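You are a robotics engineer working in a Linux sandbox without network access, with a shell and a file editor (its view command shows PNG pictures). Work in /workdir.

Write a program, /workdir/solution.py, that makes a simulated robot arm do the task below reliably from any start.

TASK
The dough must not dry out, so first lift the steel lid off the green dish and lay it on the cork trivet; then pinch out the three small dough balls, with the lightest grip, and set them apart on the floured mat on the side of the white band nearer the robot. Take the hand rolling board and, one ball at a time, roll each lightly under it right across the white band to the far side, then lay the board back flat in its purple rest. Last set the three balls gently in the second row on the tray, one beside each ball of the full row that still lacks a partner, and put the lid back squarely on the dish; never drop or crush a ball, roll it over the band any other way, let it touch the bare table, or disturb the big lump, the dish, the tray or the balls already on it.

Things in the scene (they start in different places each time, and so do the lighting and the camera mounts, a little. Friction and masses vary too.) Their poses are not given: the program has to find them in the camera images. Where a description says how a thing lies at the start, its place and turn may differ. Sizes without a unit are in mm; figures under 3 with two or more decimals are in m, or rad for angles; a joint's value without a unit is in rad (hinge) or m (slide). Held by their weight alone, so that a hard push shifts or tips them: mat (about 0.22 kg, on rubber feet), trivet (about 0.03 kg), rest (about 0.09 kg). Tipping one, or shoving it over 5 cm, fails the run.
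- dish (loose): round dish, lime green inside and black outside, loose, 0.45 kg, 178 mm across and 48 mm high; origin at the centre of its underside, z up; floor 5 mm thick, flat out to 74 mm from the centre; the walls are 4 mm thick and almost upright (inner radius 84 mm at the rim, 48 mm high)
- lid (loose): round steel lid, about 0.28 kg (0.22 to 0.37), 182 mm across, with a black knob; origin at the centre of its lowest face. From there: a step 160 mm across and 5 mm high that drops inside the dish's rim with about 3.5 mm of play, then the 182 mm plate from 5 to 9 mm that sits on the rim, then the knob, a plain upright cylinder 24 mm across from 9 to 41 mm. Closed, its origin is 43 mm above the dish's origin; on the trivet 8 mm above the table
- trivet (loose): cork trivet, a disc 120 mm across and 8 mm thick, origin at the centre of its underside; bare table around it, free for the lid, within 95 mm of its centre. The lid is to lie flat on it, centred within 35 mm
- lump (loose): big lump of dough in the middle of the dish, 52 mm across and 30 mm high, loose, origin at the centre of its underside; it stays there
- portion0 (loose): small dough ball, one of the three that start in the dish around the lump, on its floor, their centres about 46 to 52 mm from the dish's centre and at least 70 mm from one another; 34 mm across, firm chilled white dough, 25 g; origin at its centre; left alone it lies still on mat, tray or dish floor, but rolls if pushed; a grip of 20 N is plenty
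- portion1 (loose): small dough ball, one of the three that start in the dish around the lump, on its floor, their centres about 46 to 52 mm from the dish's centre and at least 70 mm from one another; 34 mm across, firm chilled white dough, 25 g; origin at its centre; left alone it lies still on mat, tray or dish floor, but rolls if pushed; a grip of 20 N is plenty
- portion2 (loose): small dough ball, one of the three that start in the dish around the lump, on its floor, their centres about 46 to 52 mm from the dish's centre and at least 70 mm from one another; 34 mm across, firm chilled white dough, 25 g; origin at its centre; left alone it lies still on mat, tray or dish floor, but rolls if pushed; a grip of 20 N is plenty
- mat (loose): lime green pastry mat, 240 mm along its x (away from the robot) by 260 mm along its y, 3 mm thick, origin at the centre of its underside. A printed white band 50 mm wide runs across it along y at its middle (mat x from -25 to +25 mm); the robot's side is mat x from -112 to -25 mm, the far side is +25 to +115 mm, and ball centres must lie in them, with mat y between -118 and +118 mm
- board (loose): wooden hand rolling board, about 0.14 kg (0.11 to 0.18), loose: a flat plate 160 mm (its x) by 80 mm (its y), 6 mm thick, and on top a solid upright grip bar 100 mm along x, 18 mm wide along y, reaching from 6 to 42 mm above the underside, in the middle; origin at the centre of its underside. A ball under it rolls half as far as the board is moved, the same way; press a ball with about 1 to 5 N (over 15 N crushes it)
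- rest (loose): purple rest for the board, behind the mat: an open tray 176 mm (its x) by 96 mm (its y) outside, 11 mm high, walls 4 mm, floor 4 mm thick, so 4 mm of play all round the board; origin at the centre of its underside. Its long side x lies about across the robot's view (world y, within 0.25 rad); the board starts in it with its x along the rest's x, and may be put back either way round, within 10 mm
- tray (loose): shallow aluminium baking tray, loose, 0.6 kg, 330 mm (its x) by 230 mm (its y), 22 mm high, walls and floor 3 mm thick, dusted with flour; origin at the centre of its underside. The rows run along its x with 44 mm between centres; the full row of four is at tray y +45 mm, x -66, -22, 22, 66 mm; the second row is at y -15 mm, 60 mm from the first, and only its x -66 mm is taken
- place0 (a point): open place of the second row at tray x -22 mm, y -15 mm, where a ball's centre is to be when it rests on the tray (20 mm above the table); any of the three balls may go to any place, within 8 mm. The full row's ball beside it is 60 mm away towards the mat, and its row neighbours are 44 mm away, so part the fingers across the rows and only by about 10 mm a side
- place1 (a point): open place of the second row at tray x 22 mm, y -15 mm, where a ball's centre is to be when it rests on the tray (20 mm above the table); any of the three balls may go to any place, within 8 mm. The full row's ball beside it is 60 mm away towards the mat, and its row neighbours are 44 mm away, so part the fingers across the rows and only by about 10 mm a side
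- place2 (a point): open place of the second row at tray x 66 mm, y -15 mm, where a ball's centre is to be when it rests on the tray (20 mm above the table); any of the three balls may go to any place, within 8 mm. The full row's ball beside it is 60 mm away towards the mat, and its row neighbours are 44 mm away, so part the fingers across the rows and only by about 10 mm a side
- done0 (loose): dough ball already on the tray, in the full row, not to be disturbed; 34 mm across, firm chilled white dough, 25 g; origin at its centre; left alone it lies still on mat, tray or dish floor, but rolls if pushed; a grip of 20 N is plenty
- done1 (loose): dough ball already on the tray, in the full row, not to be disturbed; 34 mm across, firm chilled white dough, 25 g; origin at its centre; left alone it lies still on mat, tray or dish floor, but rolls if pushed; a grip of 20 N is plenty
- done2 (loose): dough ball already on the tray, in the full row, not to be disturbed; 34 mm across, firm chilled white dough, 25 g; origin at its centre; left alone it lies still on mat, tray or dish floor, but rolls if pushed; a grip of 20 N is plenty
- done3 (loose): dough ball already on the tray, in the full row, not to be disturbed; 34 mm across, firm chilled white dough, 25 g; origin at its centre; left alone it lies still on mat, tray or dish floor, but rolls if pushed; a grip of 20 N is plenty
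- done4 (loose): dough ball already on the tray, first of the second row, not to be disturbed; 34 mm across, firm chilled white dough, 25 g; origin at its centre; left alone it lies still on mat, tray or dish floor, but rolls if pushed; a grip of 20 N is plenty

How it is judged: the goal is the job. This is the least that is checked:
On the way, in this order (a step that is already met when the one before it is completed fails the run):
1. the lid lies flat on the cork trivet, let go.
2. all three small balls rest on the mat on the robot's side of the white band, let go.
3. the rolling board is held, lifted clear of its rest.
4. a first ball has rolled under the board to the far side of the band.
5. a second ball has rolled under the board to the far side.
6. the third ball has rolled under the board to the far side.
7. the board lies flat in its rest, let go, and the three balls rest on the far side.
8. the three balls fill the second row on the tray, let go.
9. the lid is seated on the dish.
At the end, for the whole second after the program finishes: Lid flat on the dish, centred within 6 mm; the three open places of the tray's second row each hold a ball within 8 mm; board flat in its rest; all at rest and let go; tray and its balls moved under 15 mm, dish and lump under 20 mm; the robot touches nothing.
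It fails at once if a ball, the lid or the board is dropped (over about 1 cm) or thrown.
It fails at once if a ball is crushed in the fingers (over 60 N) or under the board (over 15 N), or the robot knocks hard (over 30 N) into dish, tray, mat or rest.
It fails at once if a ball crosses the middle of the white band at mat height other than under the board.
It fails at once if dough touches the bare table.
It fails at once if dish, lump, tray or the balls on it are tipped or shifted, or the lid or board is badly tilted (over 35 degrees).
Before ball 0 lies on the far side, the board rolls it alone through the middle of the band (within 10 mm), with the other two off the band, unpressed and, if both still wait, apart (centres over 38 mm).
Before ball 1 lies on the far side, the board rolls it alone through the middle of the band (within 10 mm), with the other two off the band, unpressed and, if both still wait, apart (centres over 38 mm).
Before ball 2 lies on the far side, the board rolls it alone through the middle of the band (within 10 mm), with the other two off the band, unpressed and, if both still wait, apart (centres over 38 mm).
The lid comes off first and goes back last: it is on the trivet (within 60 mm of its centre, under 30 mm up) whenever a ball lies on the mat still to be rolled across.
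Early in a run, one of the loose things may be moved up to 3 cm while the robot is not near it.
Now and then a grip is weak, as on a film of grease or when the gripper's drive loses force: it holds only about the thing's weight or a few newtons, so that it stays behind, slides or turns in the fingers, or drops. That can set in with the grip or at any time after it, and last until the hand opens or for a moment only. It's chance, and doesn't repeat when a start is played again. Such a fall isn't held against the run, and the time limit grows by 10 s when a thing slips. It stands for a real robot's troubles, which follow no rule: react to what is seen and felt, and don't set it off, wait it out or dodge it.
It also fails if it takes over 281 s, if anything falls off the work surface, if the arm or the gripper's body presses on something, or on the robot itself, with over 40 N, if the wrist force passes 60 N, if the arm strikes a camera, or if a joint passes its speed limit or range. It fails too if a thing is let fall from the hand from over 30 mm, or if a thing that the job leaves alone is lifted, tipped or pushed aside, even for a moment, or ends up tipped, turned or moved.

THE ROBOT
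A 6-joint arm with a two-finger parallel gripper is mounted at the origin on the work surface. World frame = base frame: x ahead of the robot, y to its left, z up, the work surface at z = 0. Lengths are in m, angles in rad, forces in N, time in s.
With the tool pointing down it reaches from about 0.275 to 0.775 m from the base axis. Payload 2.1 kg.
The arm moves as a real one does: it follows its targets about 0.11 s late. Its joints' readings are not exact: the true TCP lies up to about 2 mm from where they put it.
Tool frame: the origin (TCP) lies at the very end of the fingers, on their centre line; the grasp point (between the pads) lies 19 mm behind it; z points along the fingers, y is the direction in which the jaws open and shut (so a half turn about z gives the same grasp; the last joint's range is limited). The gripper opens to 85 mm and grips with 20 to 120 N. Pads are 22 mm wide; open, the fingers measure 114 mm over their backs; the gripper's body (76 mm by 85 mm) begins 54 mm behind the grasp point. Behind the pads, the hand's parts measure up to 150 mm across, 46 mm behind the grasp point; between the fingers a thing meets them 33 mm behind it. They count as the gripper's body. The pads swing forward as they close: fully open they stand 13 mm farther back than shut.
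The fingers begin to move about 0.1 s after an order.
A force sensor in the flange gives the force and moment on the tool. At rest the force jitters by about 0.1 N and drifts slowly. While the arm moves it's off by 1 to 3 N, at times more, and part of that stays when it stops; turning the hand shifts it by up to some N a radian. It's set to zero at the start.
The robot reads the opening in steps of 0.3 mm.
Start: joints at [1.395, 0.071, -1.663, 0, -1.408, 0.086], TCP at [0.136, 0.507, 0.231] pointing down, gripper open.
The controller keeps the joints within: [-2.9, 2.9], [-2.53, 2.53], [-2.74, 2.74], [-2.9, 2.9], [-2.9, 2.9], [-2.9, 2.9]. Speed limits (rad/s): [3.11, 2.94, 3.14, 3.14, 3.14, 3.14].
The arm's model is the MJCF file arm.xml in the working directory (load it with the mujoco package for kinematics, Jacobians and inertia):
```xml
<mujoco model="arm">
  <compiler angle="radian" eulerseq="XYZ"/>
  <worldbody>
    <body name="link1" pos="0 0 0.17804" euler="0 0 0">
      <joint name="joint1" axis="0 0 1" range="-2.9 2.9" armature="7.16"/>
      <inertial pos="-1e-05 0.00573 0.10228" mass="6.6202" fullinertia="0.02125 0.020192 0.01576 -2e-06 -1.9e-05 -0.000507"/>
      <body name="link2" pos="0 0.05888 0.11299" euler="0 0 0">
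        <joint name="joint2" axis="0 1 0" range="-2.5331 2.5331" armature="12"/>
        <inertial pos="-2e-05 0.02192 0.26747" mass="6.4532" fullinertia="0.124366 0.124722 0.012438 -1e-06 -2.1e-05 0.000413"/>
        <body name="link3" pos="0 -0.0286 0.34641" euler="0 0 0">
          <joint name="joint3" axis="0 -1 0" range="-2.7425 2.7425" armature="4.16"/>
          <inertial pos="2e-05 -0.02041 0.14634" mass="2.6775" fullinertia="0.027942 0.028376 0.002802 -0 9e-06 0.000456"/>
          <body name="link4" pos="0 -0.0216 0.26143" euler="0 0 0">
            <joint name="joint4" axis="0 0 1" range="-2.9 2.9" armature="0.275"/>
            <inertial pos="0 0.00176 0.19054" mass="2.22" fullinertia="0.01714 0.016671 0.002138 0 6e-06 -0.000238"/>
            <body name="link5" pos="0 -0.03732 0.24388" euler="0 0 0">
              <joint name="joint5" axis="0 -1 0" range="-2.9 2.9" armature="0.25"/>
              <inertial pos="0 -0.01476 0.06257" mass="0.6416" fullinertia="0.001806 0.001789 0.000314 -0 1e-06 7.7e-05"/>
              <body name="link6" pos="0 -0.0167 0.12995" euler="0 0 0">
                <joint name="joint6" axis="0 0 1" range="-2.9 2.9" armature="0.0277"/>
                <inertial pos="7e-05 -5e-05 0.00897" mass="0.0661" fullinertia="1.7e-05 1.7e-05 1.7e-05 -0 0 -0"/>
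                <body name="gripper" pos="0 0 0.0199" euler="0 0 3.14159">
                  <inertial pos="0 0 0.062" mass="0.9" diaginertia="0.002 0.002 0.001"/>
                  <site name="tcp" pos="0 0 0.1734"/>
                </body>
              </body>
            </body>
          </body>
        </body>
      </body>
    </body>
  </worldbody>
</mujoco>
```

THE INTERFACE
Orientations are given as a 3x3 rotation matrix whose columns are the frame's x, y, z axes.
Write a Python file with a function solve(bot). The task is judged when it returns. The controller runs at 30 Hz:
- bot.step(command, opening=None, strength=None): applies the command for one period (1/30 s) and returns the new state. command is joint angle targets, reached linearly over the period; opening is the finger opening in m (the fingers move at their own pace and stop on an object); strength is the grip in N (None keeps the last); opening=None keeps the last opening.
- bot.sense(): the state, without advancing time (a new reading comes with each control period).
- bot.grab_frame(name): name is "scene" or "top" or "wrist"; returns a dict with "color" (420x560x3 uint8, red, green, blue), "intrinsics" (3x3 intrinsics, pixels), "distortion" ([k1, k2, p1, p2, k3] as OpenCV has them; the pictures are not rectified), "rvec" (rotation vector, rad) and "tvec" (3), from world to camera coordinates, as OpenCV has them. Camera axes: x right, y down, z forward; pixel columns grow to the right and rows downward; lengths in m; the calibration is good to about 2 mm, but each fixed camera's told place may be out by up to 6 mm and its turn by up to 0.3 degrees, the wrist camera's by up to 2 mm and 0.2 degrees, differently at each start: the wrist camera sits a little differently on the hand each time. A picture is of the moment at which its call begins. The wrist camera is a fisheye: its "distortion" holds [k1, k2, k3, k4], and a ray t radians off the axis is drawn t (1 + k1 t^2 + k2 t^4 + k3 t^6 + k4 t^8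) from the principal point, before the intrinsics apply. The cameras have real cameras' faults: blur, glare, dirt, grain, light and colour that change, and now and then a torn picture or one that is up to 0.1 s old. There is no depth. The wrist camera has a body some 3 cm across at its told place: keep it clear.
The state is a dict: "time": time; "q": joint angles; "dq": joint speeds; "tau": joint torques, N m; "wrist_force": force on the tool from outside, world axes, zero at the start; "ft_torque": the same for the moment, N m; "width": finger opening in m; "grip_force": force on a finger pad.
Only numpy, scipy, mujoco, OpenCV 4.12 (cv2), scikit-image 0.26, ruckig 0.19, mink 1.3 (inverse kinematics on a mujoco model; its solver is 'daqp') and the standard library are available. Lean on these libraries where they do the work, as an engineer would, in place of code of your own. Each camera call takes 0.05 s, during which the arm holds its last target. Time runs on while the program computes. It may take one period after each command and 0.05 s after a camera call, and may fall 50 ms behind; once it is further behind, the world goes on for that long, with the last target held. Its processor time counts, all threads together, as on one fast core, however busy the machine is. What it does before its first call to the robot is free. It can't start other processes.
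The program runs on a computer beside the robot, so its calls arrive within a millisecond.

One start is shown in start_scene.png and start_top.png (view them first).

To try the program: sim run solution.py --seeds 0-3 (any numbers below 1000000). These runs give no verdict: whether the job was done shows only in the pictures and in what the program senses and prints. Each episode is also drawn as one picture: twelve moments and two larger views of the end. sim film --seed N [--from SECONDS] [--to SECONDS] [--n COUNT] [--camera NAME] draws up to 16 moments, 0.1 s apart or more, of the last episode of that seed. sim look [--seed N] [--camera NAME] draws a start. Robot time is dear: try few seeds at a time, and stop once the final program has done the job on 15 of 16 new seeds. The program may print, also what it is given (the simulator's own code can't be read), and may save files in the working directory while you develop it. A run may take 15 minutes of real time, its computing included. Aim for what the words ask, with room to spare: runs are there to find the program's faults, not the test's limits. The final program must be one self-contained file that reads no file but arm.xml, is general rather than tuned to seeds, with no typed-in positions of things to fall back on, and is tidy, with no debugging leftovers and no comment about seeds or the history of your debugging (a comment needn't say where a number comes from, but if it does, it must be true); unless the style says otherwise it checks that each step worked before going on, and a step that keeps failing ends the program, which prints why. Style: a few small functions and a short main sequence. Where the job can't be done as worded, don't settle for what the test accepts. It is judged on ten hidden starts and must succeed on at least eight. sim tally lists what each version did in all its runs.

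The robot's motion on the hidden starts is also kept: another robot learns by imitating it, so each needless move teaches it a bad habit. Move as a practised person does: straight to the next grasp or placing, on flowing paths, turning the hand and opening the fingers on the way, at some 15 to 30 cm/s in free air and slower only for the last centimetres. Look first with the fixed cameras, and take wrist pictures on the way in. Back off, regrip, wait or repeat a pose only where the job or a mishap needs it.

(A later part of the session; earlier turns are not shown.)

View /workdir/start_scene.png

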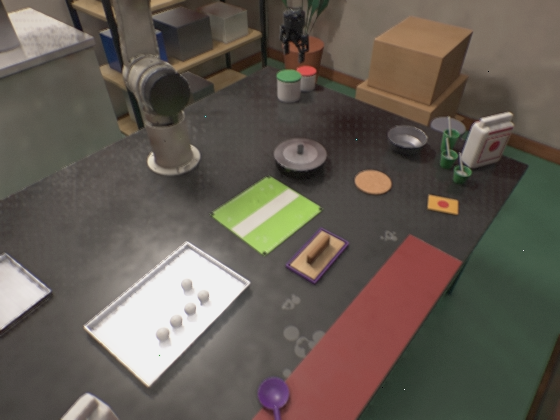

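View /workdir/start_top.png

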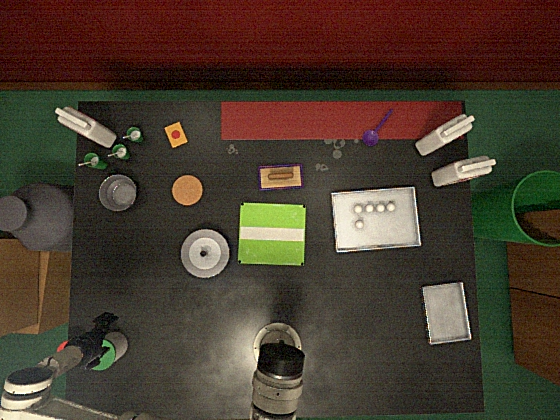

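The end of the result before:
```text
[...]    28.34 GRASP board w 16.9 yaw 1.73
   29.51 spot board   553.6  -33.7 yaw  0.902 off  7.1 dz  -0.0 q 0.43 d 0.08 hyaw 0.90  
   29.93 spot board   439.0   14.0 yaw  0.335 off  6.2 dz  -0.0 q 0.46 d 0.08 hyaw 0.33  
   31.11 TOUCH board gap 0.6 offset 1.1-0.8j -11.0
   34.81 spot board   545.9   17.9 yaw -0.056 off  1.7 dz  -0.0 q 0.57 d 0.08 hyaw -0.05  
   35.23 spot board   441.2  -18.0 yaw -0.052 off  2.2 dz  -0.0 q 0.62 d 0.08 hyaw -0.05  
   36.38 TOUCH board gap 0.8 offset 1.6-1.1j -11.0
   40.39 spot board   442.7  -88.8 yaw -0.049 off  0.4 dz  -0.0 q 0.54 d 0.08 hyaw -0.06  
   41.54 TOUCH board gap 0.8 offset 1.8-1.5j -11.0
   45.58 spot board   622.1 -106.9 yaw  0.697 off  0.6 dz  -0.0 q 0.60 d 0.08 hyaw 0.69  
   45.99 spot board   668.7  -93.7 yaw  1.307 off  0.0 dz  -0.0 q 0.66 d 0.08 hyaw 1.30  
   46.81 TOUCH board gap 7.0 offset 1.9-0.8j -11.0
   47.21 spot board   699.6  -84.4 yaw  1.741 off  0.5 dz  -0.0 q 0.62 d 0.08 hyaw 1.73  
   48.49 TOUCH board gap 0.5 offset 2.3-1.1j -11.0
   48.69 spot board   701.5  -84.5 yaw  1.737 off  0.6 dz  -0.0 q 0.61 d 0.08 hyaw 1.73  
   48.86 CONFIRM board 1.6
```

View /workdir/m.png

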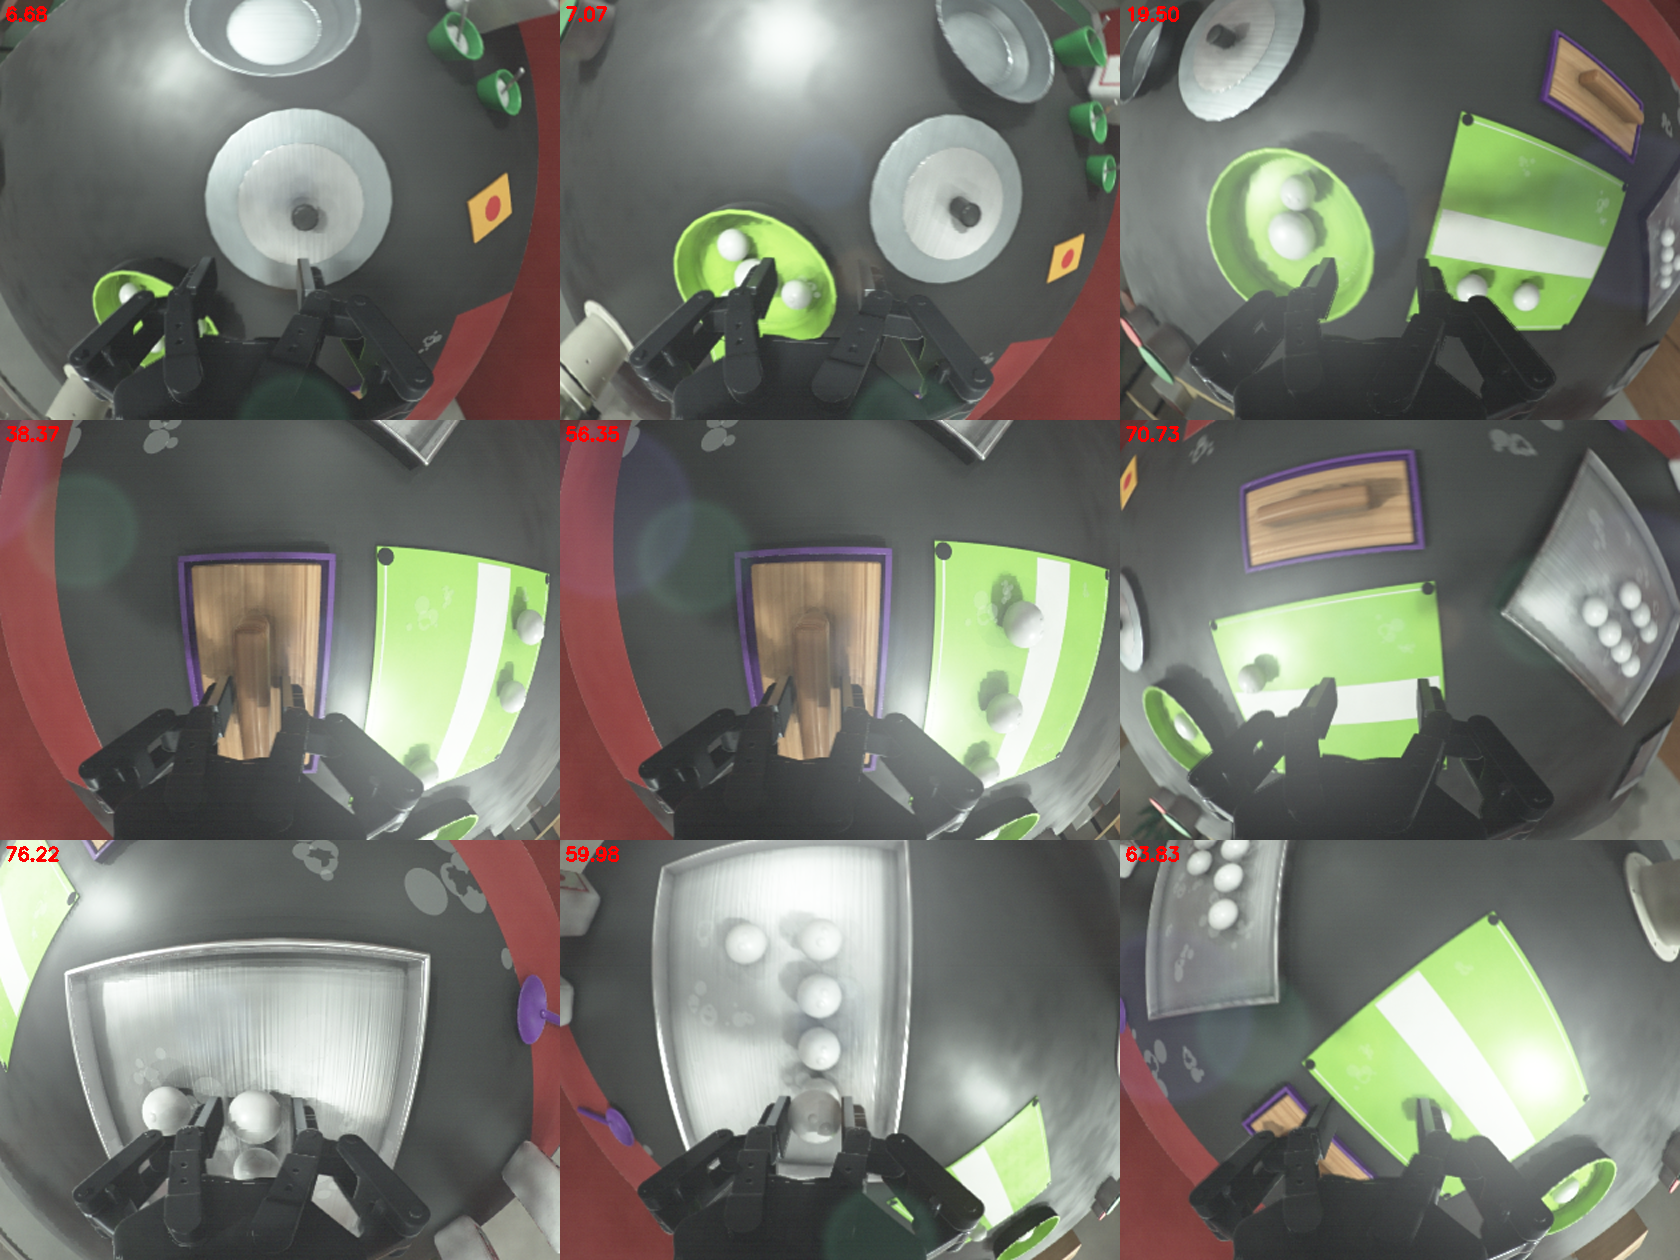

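```bash
cd /workdir; cat > dev/t6.py <<'E'
import sys,pickle,time; sys.path.insert(0,'dev'); sys.path.insert(0,'.')
from solution import *
from probe import fk
for r,g in((8,Pose(.697+.102j,1.38,0)),(11,Pose(.703-.086j,1.74,0))):
  log,_=pickle.load(open(f'data/r{r}.pkl','rb'))
  th=Thing('rest',[REST],g); tb=Thing('b',[BOARD],g)
  for n,s,f in log:
    v=View(f,n=='wrist',None)
    if n=='wrist' and abs(v.xy-g.xy)>.2: continue
    a=th.spot(v,g,.02); b=tb.spot(v,g._replace(z=.004),.02)
    F=lambda a:'-'*22 if a is None else f'{a.xy.real*1e3:7.1f} {a.xy.imag*1e3:7.1f} {a.yaw:6.3f}'
    print(r,n,f"{s['time']:5.2f}",F(a),F(b),f'd {abs(v.xy-g.xy):.2f}',np.round(s['dq'][[0,5]],2))
E
python dev/t6.py; head -20 data/r11.txt; python dev/showt.py 11 1.7,3.0,3.6,4.0,27.09,47.21
```

View /workdir/m.png

```text
8 top  0.03   693.9   103.6  1.382   694.8   103.5  1.382 d 0.28 [0. 0.]
8 scene  0.12   702.0    97.4  1.380   702.9    97.8  1.383 d 0.82 [-0. -0.]
8 top  5.97   694.0   103.6  1.383   694.8   103.5  1.382 d 0.28 [0. 0.]
8 scene  6.05   702.0    97.5  1.380   703.0    97.7  1.382 d 0.82 [-0. -0.]
8 wrist 24.33   692.8   106.5  1.362   693.8   105.5  1.358 d 0.10 [0.02 1.19]
8 wrist 26.78   690.3   106.0  1.377 ---------------------- d 0.12 [0.26 1.36]
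8 wrist 32.25   689.5   105.8  1.373 ---------------------- d 0.10 [0.01 0.01]
8 wrist 32.63   688.5   104.0  1.372 ---------------------- d 0.19 [-0.   -0.02]
8 wrist 37.55   691.3   105.8  1.372 ---------------------- d 0.09 [-0.03 -0.03]
8 wrist 43.08   693.3   107.8  1.380 ---------------------- d 0.04 [ 0.09 -1.39]
8 wrist 43.47   692.7   107.6  1.374 ---------------------- d 0.04 [ 0.07 -1.42]
8 wrist 44.68 ----------------------   698.4    97.8  1.403 d 0.08 [ 0. -0.]
8 wrist 46.10   692.6   107.3  1.372   703.4    98.7  1.409 d 0.08 [-0. -0.]
8 scene 46.18   691.1    91.6  1.509   711.6    96.4  1.417 d 0.82 [0. 0.]
8 scene 46.27   690.9    92.1  1.506   711.5    96.2  1.417 d 0.82 [0. 0.]
8 wrist 46.82   692.2   108.0  1.379   704.0    98.5  1.412 d 0.07 [-0.04  0.35]
8 wrist 47.23   692.0   105.4  1.375   705.7    97.9  1.410 d 0.07 [-0.08  0.53]
8 wrist 47.45   691.0   104.6  1.370   706.7    97.6  1.409 d 0.11 [-0.07  0.36]
8 wrist 47.67   692.8   105.0  1.369   708.3    98.1  1.406 d 0.13 [-0.02  0.08]
8 wrist 53.63   693.9   104.6  1.375   710.5   103.0  1.405 d 0.19 [0.54 0.55]
8 wrist 54.05   694.2   107.1  1.367   708.4    99.3  1.404 d 0.13 [0.55 0.55]
8 wrist 56.50   695.8   102.4  1.368   710.3    98.0  1.402 d 0.17 [-0.53 -0.53]
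8 wrist 60.32   694.9   107.8  1.375   708.6   100.4  1.405 d 0.13 [0.54 0.55]
8 wrist 60.73   690.5   107.2  1.374   707.1    99.3  1.406 d 0.13 [0.53 0.53]
8 wrist 63.35   694.7   103.4  1.370   709.5    98.6  1.401 d 0.13 [-0.52 -0.52]
8 wrist 67.80   691.3   107.2  1.377   703.9    97.3  1.405 d 0.16 [0.41 0.42]
11 top  0.03   697.1   -84.9  1.770   698.5   -85.2  1.753 d 0.30 [-0.  0.]
11 scene  0.12   699.1   -89.8  1.764   700.3   -89.4  1.758 d 0.62 [-0. -0.]
11 top  8.11   697.6   -84.9  1.764   694.6   -90.8  1.753 d 0.30 [0. 0.]
11 scene  8.19   699.1   -89.9  1.766   700.3   -89.4  1.760 d 0.62 [-0.  0.]
11 wrist 27.09   705.1   -87.6  1.743   706.0   -87.5  1.733 d 0.12 [0.08 0.54]
11 wrist 29.51   702.1   -87.1  1.759 ---------------------- d 0.14 [0.19 1.6 ]
11 wrist 34.81   699.6   -86.8  1.753 ---------------------- d 0.11 [-0.07 -0.07]
11 wrist 35.23   691.9   -89.7  1.750 ---------------------- d 0.19 [-0.15 -0.15]
11 wrist 40.01   700.3   -87.4  1.750 ---------------------- d 0.08 [-0.12 -0.12]
11 wrist 40.39   692.8   -90.2  1.749 ---------------------- d 0.18 [-0.24 -0.24]
11 wrist 45.58   704.3   -86.2  1.762 ---------------------- d 0.02 [ 0.06 -1.44]
11 wrist 45.99   705.1   -86.0  1.756 ---------------------- d 0.06 [ 0.05 -1.43]
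11 wrist 47.21   703.8   -86.4  1.739   699.0   -86.6  1.738 d 0.08 [ 0. -0.]
11 wrist 48.69   703.8   -86.2  1.736   701.6   -84.5  1.737 d 0.08 [ 0. -0.]
11 scene 48.77   697.1   -91.0  1.752   695.6   -88.6  1.761 d 0.62 [-0. -0.]
11 scene 48.86   697.1   -91.1  1.752   695.7   -88.5  1.758 d 0.62 [ 0. -0.]
11 wrist 49.34   704.1   -85.6  1.739   701.4   -84.0  1.742 d 0.08 [-0.04 -0.01]
11 wrist 49.76   704.5   -87.2  1.743   701.5   -85.4  1.747 d 0.12 [-0.13 -0.05]
11 wrist 51.81   697.8   -90.5  1.739   701.1   -87.9  1.738 d 0.19 [-0.51 -0.5 ]
11 wrist 56.21   700.4   -88.5  1.735   701.2   -86.3  1.729 d 0.18 [0.53 0.53]
11 wrist 58.69   689.1   -92.8  1.742   702.0   -89.0  1.740 d 0.20 [-0.49 -0.49]
11 wrist 62.91   703.4   -87.9  1.734   702.5   -85.9  1.736 d 0.18 [0.52 0.53]
    0.12 search 464-44j yaw 0.00 z 0.000 score 0.49
    0.12 search 500-404j yaw -1.47 z 0.000 score 0.79
    0.12 search 385+250j yaw 0.00 z 0.043 score 0.80
    0.12 search 700-85j yaw 1.74 z 0.004 score 0.66
    0.12 search 600+295j yaw 0.00 z 0.000 score 0.89
    1.44 spot trivet  603.4  291.9 yaw  0.000 off  4.6 dz  -0.0 q 0.98 d 0.36 hyaw 1.31  
    1.44 spot lid     387.4  250.6 yaw -0.000 off  2.5 dz  -0.0 q 0.86 d 0.24 hyaw 1.31  
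    1.86 spot trivet  605.6  291.9 yaw  0.000 off  6.4 dz  -0.0 q 0.98 d 0.25 hyaw 1.31  
    1.86 spot lid     388.0  250.4 yaw -0.000 off  0.6 dz  -0.0 q 0.94 d 0.13 hyaw 1.31  
    3.08 GRASP lid w 23.0 yaw 1.31
    3.11 spot trivet  612.2  270.8 yaw  0.000 off 22.0 dz  -0.0 q 0.91 d 0.20 hyaw 1.31  
    3.73 spot lid     420.9  255.6 yaw  0.001 off  0.6 dz  -1.2 q 0.69 d 0.08 hyaw 1.31 free 
    3.73 spot lid     421.0  256.0 yaw  0.001 off  0.4 dz  -0.0 q 0.69 d 0.08 hyaw 1.31  
    3.73 spot trivet  613.2  271.6 yaw  0.000 off 21.6 dz  -0.0 q 0.98 d 0.17 hyaw 1.31  
    4.14 spot lid     534.5  264.4 yaw -0.000 off  1.1 dz -10.4 q 0.35 d 0.08 hyaw 1.31 free 
    4.14 spot trivet  613.8  273.2 yaw  0.000 off  1.7 dz  -0.0 q 0.42 d 0.08 hyaw 1.31  
    7.83 TOUCH lid gap -10.9 offset 0.4-1.5j -24.4
    8.03 spot lid     612.6  273.0 yaw -0.000 off  1.2 dz  -0.0 q 0.68 d 0.08 hyaw 1.31  
    8.03 CONFIRM lid 1.2
    8.19 search 331+244j yaw -0.00 z 0.022 score 0.83
```

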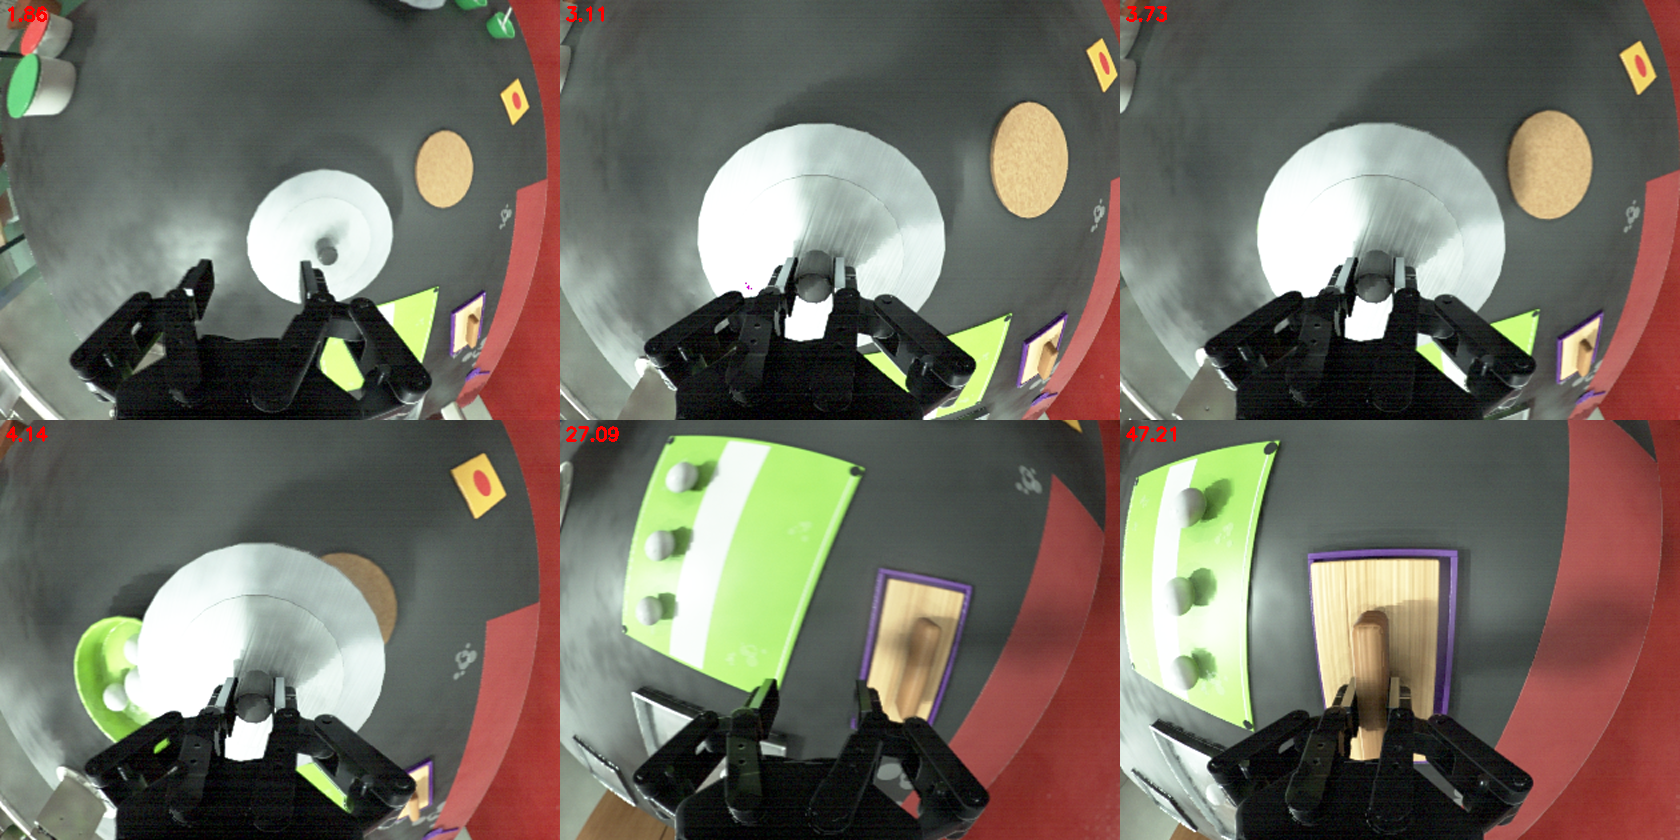

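```bash
cd /workdir; python dev/plot.py 8 43.6-46.1 t; python dev/showt.py 8 44.68,46.10,47.23
```

View /workdir/m.png

```text
43.62 cz 61.21 p [677.45  86.64  70.22] F [-1.9  0.5 -1.6] M [-0.01  0.04 -0.02] [16.9 69.9]
43.65 cz 57.65 p [681.63  88.69  68.17] F [-1.5  0.4 -0.8] M [ 0.   -0.   -0.01] [16.9 69.9]
43.68 cz 53.50 p [685.78  90.67  65.64] F [-0.8  0.2 -0.5] M [ 0.01 -0.04 -0.01] [16.9 69.9]
43.72 cz 48.87 p [689.34  92.43  62.52] F [0.4 1.4 0.4] M [ 0.02 -0.06 -0.01] [16.9 69.9]
43.75 cz 43.90 p [692.13  93.9   58.75] F [ 0.2  1.  -0.8] M [ 0.02 -0.04  0.01] [16.9 69.9]
43.78 cz 38.84 p [694.53  95.13  54.42] F [ 0.5  1.2 -0.1] M [ 0.02 -0.04  0.01] [16.9 69.9]
43.82 cz 34.88 p [696.42  96.11  49.7 ] F [ 0.7  0.6 -0.2] M [ 0.02 -0.03  0.01] [16.9 69.9]
43.85 cz 31.85 p [697.74  96.84  44.76] F [ 0.5  0.4 -0.7] M [ 0.01 -0.04  0.01] [16.9 69.9]
43.88 cz 29.53 p [698.54  97.33  39.97] F [ 1.2 -0.3 -0.7] M [ 0.01 -0.03  0.02] [16.9 69.9]
43.92 cz 27.73 p [698.96  97.63  35.71] F [ 0.2  0.2 -1.8] M [ 0.   -0.02  0.01] [16.9 69.8]
43.95 cz 26.29 p [699.17  97.81  32.17] F [ 0.  -0.  -1.7] M [-0.01 -0.02  0.01] [16.9 69.8]
43.98 cz 25.06 p [699.29  97.93  29.48] F [ 0.3  0.7 -1.9] M [-0.01  0.01  0.01] [16.9 69.8]
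44.02 cz 23.97 p [699.55  98.04  27.68] F [ 0.7  0.7 -1.7] M [-0.    0.01  0.  ] [16.9 69.8]
44.05 cz 23.01 p [699.94  98.15  26.58] F [ 1.   0.4 -1.5] M [-0. -0.  0.] [16.9 69.8]
44.08 cz 22.16 p [700.36  98.27  25.86] F [ 1.2  0.7 -0.5] M [-0.01  0.01  0.01] [16.9 69.8]
44.12 cz 21.41 p [700.77  98.39  25.35] F [ 1.3  0.5 -0.5] M [-0.   -0.01  0.01] [16.9 69.9]
44.15 cz 20.73 p [701.09  98.5   24.86] F [ 1.3  0.8 -0.9] M [-0.   -0.01  0.  ] [16.9 69.9]
44.18 cz 20.13 p [701.26  98.6   24.26] F [ 0.5  0.8 -0.9] M [ 0. -0.  0.] [16.9 69.9]
44.22 cz 19.58 p [701.28  98.65  23.56] F [ 1.2  0.6 -1.1] M [-0. -0.  0.] [16.9 69.9]
44.25 cz 19.09 p [701.21  98.66  22.75] F [ 0.5  0.7 -1. ] M [-0. -0. -0.] [16.9 69.9]
44.28 cz 18.65 p [701.09  98.65  21.97] F [-2.2  1.3 18.6] M [0.02 0.37 0.01] [16.9 73.2]
44.32 cz 20.13 p [701.12  98.68  21.91] F [-4.8 -0.6 24.2] M [-0.38  0.95  0.  ] [16.9 73.8]
44.35 cz 20.28 p [701.2   98.7   21.95] F [-2.5 -0.4 18.2] M [-0.36  0.63  0.02] [16.9 72.8]
44.38 cz 20.67 p [701.21  98.71  21.96] F [-2.  -0.4 15.3] M [-0.37  0.58  0.02] [16.9 72.3]
44.42 cz 21.35 p [701.21  98.7   21.99] F [-1.6 -0.3 11.1] M [-0.4   0.47  0.01] [16.9 71.7]
44.45 cz 22.21 p [701.21  98.72  22.02] F [-0.4 -0.9  6.9] M [-0.37  0.27  0.01] [16.9 71.1]
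44.48 cz 23.12 p [701.2   98.72  22.06] F [1.4 0.  2. ] M [-0.23 -0.01  0.01] [16.9 70.4]
44.52 cz 23.97 p [701.08  98.72  22.18] F [ 1.   0.6 -0.8] M [-0.04 -0.01  0.01] [16.9 70.1]
44.55 cz 24.62 p [700.76  98.67  22.4 ] F [ 1.5  0.3 -1.5] M [0.01 0.01 0.01] [16.9 70. ]
44.58 cz 24.97 p [700.45  98.61  22.8 ] F [ 1.3  0.1 -1.7] M [-0.    0.    0.02] [16.9 70. ]
44.62 cz 25.10 p [700.28  98.57  23.31] F [ 1.3  0.3 -1.1] M [0.   0.01 0.02] [16.9 70. ]
44.65 cz 25.11 p [700.19  98.56  23.83] F [ 1.5  0.2 -1.2] M [0.   0.   0.01] [16.9 70. ]
44.68 cz 25.11 p [700.18  98.58  24.28] F [ 1.8  0.2 -0.8] M [0.   0.   0.02] [16.9 70. ]
44.77 cz 25.11 p [700.14  98.61  24.8 ] F [ 1.5  0.  -0.4] M [-0.01 -0.01  0.01] [16.9 70. ]
44.80 cz 25.11 p [700.11  98.6   24.83] F [ 1.6  0.1 -1.1] M [-0.    0.    0.01] [16.9 70. ]
44.83 cz 25.11 p [700.07  98.61  24.83] F [ 1.2  0.  -0.4] M [-0.    0.    0.02] [16.9 70. ]
44.87 cz 25.11 p [700.11  98.63  24.92] F [ 1.1 -0.4 -1. ] M [-0.    0.02  0.02] [16.9 70. ]
44.90 cz 25.11 p [700.35  98.72  25.23] F [ 0.5  0.3 -1.1] M [-0.01  0.02  0.01] [16.9 70. ]
44.93 cz 25.11 p [700.8   98.88  25.6 ] F [ 0.4 -1.  -0.3] M [-0.01  0.02  0.02] [16.9 70. ]
44.97 cz 25.11 p [701.36  99.1   25.9 ] F [ 0.3 -0.7 -0.7] M [-0.    0.01  0.01] [16.9 70. ]
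45.00 cz 25.11 p [701.88  99.31  26.01] F [ 0.3 -0.1 -0.3] M [-0.   -0.    0.01] [16.9 70. ]
45.03 cz 25.11 p [702.24  99.49  25.94] F [ 0.4 -0.2 -0.6] M [-0.   -0.01  0.01] [16.9 70. ]
45.07 cz 25.11 p [702.39  99.59  25.74] F [ 0.7 -0.  -0.6] M [-0.   -0.01  0.01] [16.9 70. ]
45.10 cz 25.11 p [702.36  99.65  25.47] F [ 0.4 -0.7 -0.5] M [-0.   -0.    0.02] [16.9 70. ]
45.13 cz 25.11 p [702.25  99.65  25.23] F [ 0.9 -0.2 -1.6] M [ 0.   -0.02 -0.03] [16.9 69.8]
45.17 cz 24.44 p [702.19  99.63  25.1 ] F [ 0.4 -0.4 -0.9] M [0.   0.   0.01] [16.9 69.8]
45.20 cz 23.43 p [702.16  99.62  25.04] F [ 0.5 -0.3 -0.6] M [0.   0.01 0.01] [17.7 21.7]
45.23 cz 22.53 p [702.12  99.61  24.91] F [ 0.4 -0.5 -0.5] M [0.01 0.   0.01] [17.7 14.7]
45.27 cz 21.74 p [702.11  99.62  24.56] F [ 0.2 -0.7 -0.5] M [-0.    0.01  0.02] [17.7 12.8]
45.30 cz 21.03 p [702.31  99.66  24.03] F [ 0.1 -0.2 -0.8] M [ 0.   -0.01  0.01] [17.7 12.3]
45.33 cz 20.39 p [702.5   99.69  23.36] F [-0.2 -0.   0.7] M [0.02 0.11 0.01] [17.7 12.3]
45.37 cz 19.82 p [702.56  99.71  22.63] F [ 0.1 -0.2  0.7] M [0.02 0.1  0.02] [17.7 12.2]
45.40 cz 19.31 p [702.65  99.73  21.94] F [-0.4  0.1  1.1] M [0.01 0.09 0.02] [17.7 12.2]
45.43 cz 18.84 p [702.68  99.73  21.22] F [ 0.1 -0.1  1.4] M [0.02 0.09 0.02] [17.7 12.2]
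45.47 cz 18.42 p [702.67  99.73  20.53] F [ 0.2 -0.1  0.9] M [0.01 0.   0.01] [17.7 12.2]
45.50 cz 18.04 p [702.66  99.72  19.89] F [0.8 0.2 0.7] M [ 0.01 -0.07  0.02] [17.7 12.2]
45.53 cz 17.70 p [702.64  99.72  19.33] F [ 0.8 -0.4  0.9] M [-0.02 -0.13  0.01] [17.7 12.2]
45.57 cz 17.38 p [702.61  99.71  18.85] F [ 1.2 -0.2  1.2] M [-0.01 -0.12 -0.  ] [17.7 12.2]
45.60 cz 17.10 p [702.55  99.7   18.42] F [1.  0.5 1.6] M [-0.01 -0.1  -0.  ] [17.7 12.2]
45.63 cz 16.84 p [702.5   99.68  18.03] F [0.9 0.6 1.4] M [-0.02 -0.12 -0.01] [17.7 12.2]
45.67 cz 16.60 p [702.48  99.68  17.71] F [1.3 0.2 1.1] M [-0.02 -0.11  0.  ] [17.7 12.2]
45.70 cz 16.38 p [702.44  99.67  17.38] F [1.6 0.3 1.1] M [-0.01 -0.12 -0.  ] [17.7 12.2]
45.73 cz 16.18 p [702.41  99.67  17.1 ] F [1.2 0.1 1.4] M [-0.02 -0.12  0.  ] [17.7 12.2]
45.77 cz 16.00 p [702.38  99.67  16.83] F [ 1.2 -0.   1.4] M [-0.02 -0.12 -0.01] [17.7 12.2]
45.80 cz 15.83 p [702.36  99.65  16.58] F [0.9 0.2 1.4] M [-0.02 -0.11 -0.01] [17.7 12.2]
45.83 cz 15.67 p [702.34  99.65  16.37] F [0.7 0.1 1.9] M [-0.01 -0.11  0.  ] [17.7 12.2]
45.87 cz 15.50 p [702.33  99.65  16.17] F [ 0.9 -0.6  1.5] M [-0.02 -0.11  0.  ] [17.7 12.2]
45.90 cz 15.33 p [702.32  99.64  16.01] F [ 0.2 -0.1  5.4] M [-0.01 -0.   -0.  ] [18.  13.4]
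45.93 cz 15.88 p [702.32  99.65  15.97] F [0.  0.1 7.2] M [-0.    0.04 -0.  ] [18.  13.3]
45.97 cz 15.88 p [702.32  99.66  15.99] F [-0.2 -0.3  7.1] M [-0.    0.04 -0.01] [18.  12.6]
46.00 cz 15.88 p [702.33  99.64  15.98] F [ 0.2 -0.4  6.8] M [ 0.01  0.03 -0.  ] [18.  12.3]
46.03 cz 15.88 p [702.26  99.67  15.91] F [ 0.1 -0.4  1.7] M [0.04 0.11 0.02] [21.3  0.7]
46.07 cz 15.88 p [702.21  99.62  15.84] F [ 0.3 -0.6  0.6] M [-0.    0.    0.01] [26.3  0. ]
46.10 cz 16.00 p [702.14  99.61  15.77] F [ 0.6 -0.6  0.3] M [-0.    0.01  0.01] [31.3  0. ]
```

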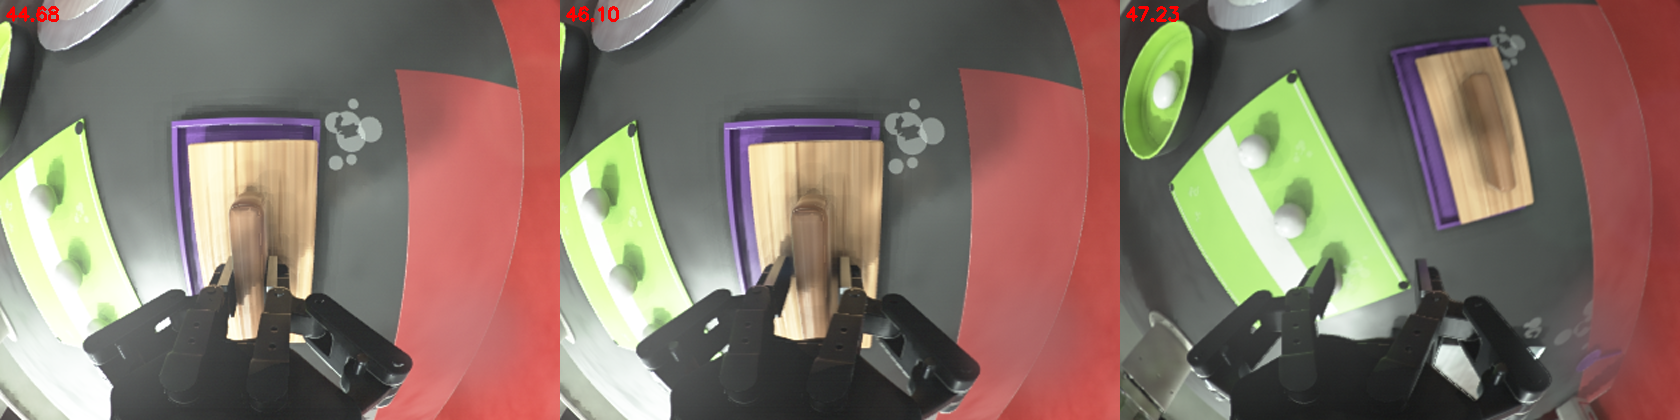

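```bash
cd /workdir; python - <<'E'
s=open('solution.py').read()
def rep(a,b,n=1):
    global s
    assert s.count(a)>=1,a
    s=s.replace(a,b)
def between(a,b,new):
    global s
    i=s.index(a); j=s.index(b,i); s=s[:i]+new+s[j:]
rep('''BALL_ON_GREEN, BALL_ON_GREY = [sphere(0, 0, -LIME)], [sphere(0, 0, GREY, False)]''','''BALL_ON_GREY = [sphere(0, 0, GREY, False)]
BALL_ON_GREEN = [sphere(0, 0, -LIME)]''')
between('class View:','    def plan(','''class View:
    """One picture with its camera; for the wrist camera also the hand's pose and opening just then."""

    def __init__(self, frame, hand=None, width=None):
        self.image = cv2.GaussianBlur(np.float32(frame["color"]), (0, 0), 0.6)
        self.rvec, self.tvec = np.array(frame["rvec"], float), np.array(frame["tvec"], float).ravel()
        self.rot = cv2.Rodrigues(self.rvec)[0]
        eye = -self.rot.T @ self.tvec
        self.xy, self.z, self.hand, self.width = complex(*eye[:2]), eye[2], hand, width
        self.lens = np.array(frame["intrinsics"], float), np.array(frame["distortion"], float)
        self.model = cv2.fisheye if hand else cv2

''')
rep('''    def outline(self, edge, pose):''','''    def shows(self, xy, z):
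        """Which of these points the hand does not hide, by where their rays pass the fingers' front."""
        if not self.hand:
            return np.ones(xy.shape, bool)
        eye, xy = seen_from(self.hand, self.xy), seen_from(self.hand, xy)
        part = (eye.real - 0.013) / np.maximum(eye.real - xy.real, 1e-6)
        up = self.z + part * (z - self.z) - self.hand.z
        out = abs(eye.imag + part * (xy - eye).imag) - self.width / 2
        return (part > 1) | (up < 0) | (out > np.where(up > 0.035, 0.036, 0.018)) | (out < 0) & (up < 0.04)

    def outline(self, edge, pose):''')
rep('''    return (motions * normals.conj()).real.T, offsets, np.clip(peaks[rows, best] / 6, 0, 1) ** 2
''','''    shown = view.shows(points, z)
    return (motions * normals.conj()).real.T, offsets, shown * np.clip(peaks[rows, best] / 6, 0, 1) ** 2, shown
''')
rep('where its edge is, how clear it is."""','where its edge is, how clear, and if in view."""')
rep('''        slopes, offsets, clarity = map(np.concatenate, zip(*(edge_offsets(view, e, pose, reach) for e in shape)))''','''        found = [edge_offsets(view, edge, pose, reach) for edge in shape]
        slopes, offsets, clarity, shown = map(np.concatenate, zip(*found))''')
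rep('''    return pose, np.mean(clarity * (abs(offsets - slopes @ step) < grain))''','''    return pose, np.mean(clarity * (abs(offsets - slopes @ step) < grain)) / max(shown.mean(), 0.5)''')
rep('the share of the outline that was seen','the share of its visible outline found')
open('solution.py','w').write(s)
E
cat > dev/lib.py <<'E'
import sys,pickle,time; sys.path.insert(0,'dev'); sys.path.insert(0,'.')
from solution import *
from probe import fk
def T(q):
    p,R=fk(q); M=np.eye(4); M[:3,:3]=R; M[:3,3]=p; return M
def cam(f):
    C=np.eye(4); C[:3,:3]=cv2.Rodrigues(np.array(f['rvec']))[0]; C[:3,3]=np.ravel(f['tvec']); return C
def load(r):
    log,st=pickle.load(open(f'data/r{r}.pkl','rb'))
    s,f=min(((s,f) for n,s,f in log if n=='wrist'),key=lambda a:abs(a[0]['dq']).max())
    mount=cam(f)@T(s['q']); out=[]
    for n,s,f in log:
        if n=='wrist':
            M=np.linalg.inv(cam(f))@mount; out.append((s['time'],n,View(f,Pose(complex(*M[:2,3]),np.arctan2(M[1,0],M[0,0]),M[2,3]),s['width'])))
        else: out.append((s['time'],n,View(f)))
    return out,st
def holds(st,w):
    on=np.array([abs(s[1]['width']-w)<.0012 and s[1]['grip_force']>5 for s in st]).astype(int); d=np.diff(np.r_[0,on,0])
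    P=lambda i:(st[i][1]['time'],complex(*fk(st[i][1]['q'])[0][:2]))
    return [(P(a),P(b-1)) for a,b in zip(np.where(d==1)[0],np.where(d==-1)[0]) if b-a>20]
E
cat > dev/t7.py <<'E'
from lib import *
rng=np.random.default_rng(0)
SH={'lime':[sphere(0,0,-LIME)],'both':[sphere(0,0,-LIME),sphere(0,0,GREY,False)],'blue':[sphere(0,0,np.float32([0,-.5,1]))],'grey':[sphere(0,0,GREY,False)],'greyS':[sphere(0,0,GREY)]}
res={}
for r in sys.argv[1:]:
    V,st=load(r); B=holds(st,.0324); L=holds(st,.023); Bd=holds(st,.0169)
    if len(B)!=6: print('skip',r,len(B)); continue
    cases=[('dish',L[0][1][0]+.3,g[0]-.6,g[1],.022) for g,_ in B[:3]]+[('mat',e[0],Bd[0][0][0],e[1],.02) for _,e in B[:3]]+[('mat',Bd[-1][1][0],g[0]-.6,g[1],.02) for g,_ in B[3:]]+[('tray',e[0],99,e[1],.02) for _,e in B[3:]]
    for kind,t0,t1,xy,z in cases:
        for t,n,v in V:
            if not t0<t<t1 or (n=='wrist' and abs(v.xy-xy)>.25): continue
            g=Pose(xy+.008*turn(rng.uniform(0,7)),0,z)
            if not v.shows(np.array([xy]),z)[0]: k2='hid'
            else: k2=kind if n=='wrist' else kind+'F'
            for k,sh in SH.items():
                p,_=search(sh,[v],g,.028,0,.0015); p,q=refine(sh,v,p,.003); res.setdefault((k2,k),[]).append((abs(p.xy-xy),q))
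for k in sorted(res):
    a=np.array(res[k]); ok=a[:,0]<(.011 if k[0][-1]=='F' else .006)
    print(k,len(a),'ok',ok.sum(),'q10/50',np.percentile(a[ok,1],[10,50]).round(2) if ok.any() else '','false q',np.sort(a[~ok,1])[::-1][:6].round(2))
E
OMP_NUM_THREADS=1 python dev/t7.py 1 8 9 10 11
```

```text
('dish', 'blue') 112 ok 104 q10/50 [0.75 0.91] false q [0.94 0.62 0.49 0.4  0.39 0.32]
('dish', 'both') 112 ok 104 q10/50 [0.72 0.8 ] false q [0.79 0.59 0.47 0.43 0.34 0.3 ]
('dish', 'grey') 112 ok 105 q10/50 [0.75 0.84] false q [0.88 0.67 0.57 0.46 0.38 0.13]
('dish', 'greyS') 112 ok 103 q10/50 [0.7 0.8] false q [0.88 0.62 0.61 0.5  0.35 0.31]
('dish', 'lime') 112 ok 104 q10/50 [0.67 0.81] false q [0.74 0.55 0.47 0.46 0.26 0.19]
('hid', 'blue') 83 ok 31 q10/50 [0.   0.35] false q [0.32 0.31 0.31 0.22 0.2  0.15]
('hid', 'both') 83 ok 24 q10/50 [0.   0.17] false q [0.94 0.69 0.54 0.51 0.44 0.34]
('hid', 'grey') 83 ok 14 q10/50 [0. 0.] false q [1.   0.75 0.72 0.69 0.69 0.59]
('hid', 'greyS') 83 ok 19 q10/50 [0.   0.25] false q [0.56 0.31 0.31 0.27 0.26 0.25]
('hid', 'lime') 83 ok 24 q10/50 [0.   0.45] false q [0.38 0.31 0.3  0.25 0.24 0.17]
('mat', 'blue') 171 ok 145 q10/50 [0.75 0.97] false q [1.   1.   0.51 0.5  0.48 0.4 ]
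('mat', 'both') 171 ok 144 q10/50 [0.66 0.83] false q [0.88 0.85 0.64 0.59 0.54 0.51]
('mat', 'grey') 171 ok 85 q10/50 [0.69 0.81] false q [0.89 0.72 0.72 0.69 0.68 0.67]
('mat', 'greyS') 171 ok 105 q10/50 [0.59 0.74] false q [0.72 0.72 0.68 0.66 0.56 0.5 ]
('mat', 'lime') 171 ok 149 q10/50 [0.64 0.88] false q [1.   0.88 0.47 0.45 0.36 0.36]
('matF', 'blue') 18 ok 14 q10/50 [0.62 0.66] false q [0.43 0.42 0.38 0.37]
('matF', 'both') 18 ok 16 q10/50 [0.54 0.57] false q [0.34 0.33]
('matF', 'grey') 18 ok 5 q10/50 [0.57 0.6 ] false q [0.75 0.72 0.69 0.66 0.66 0.66]
('matF', 'greyS') 18 ok 8 q10/50 [0.55 0.6 ] false q [0.63 0.6  0.6  0.56 0.54 0.54]
('matF', 'lime') 18 ok 12 q10/50 [0.69 0.71] false q [0.74 0.73 0.73 0.73 0.55 0.52]
('tray', 'blue') 44 ok 31 q10/50 [0.53 0.77] false q [0.98 0.94 0.79 0.15 0.13 0.12]
('tray', 'both') 44 ok 37 q10/50 [0.41 0.47] false q [0.5  0.5  0.24 0.24 0.18 0.11]
('tray', 'grey') 44 ok 38 q10/50 [0.75 0.95] false q [1.   1.   0.48 0.38 0.3  0.  ]
('tray', 'greyS') 44 ok 31 q10/50 [0.62 0.88] false q [1.   1.   0.89 0.41 0.4  0.37]
('tray', 'lime') 44 ok 3 q10/50 [0.01 0.02] false q [0.05 0.04 0.04 0.03 0.03 0.03]
('trayF', 'blue') 3 ok 1 q10/50 [0.76 0.76] false q [0.44 0.34]
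('trayF', 'both') 3 ok 2 q10/50 [0.41 0.41] false q [0.49]
('trayF', 'grey') 3 ok 3 q10/50 [0.79 0.81] false q []
('trayF', 'greyS') 3 ok 1 q10/50 [0.81 0.81] false q [0.57 0.53]
('trayF', 'lime') 3 ok 0 q10/50  false q [0.36 0.23 0.05]
```

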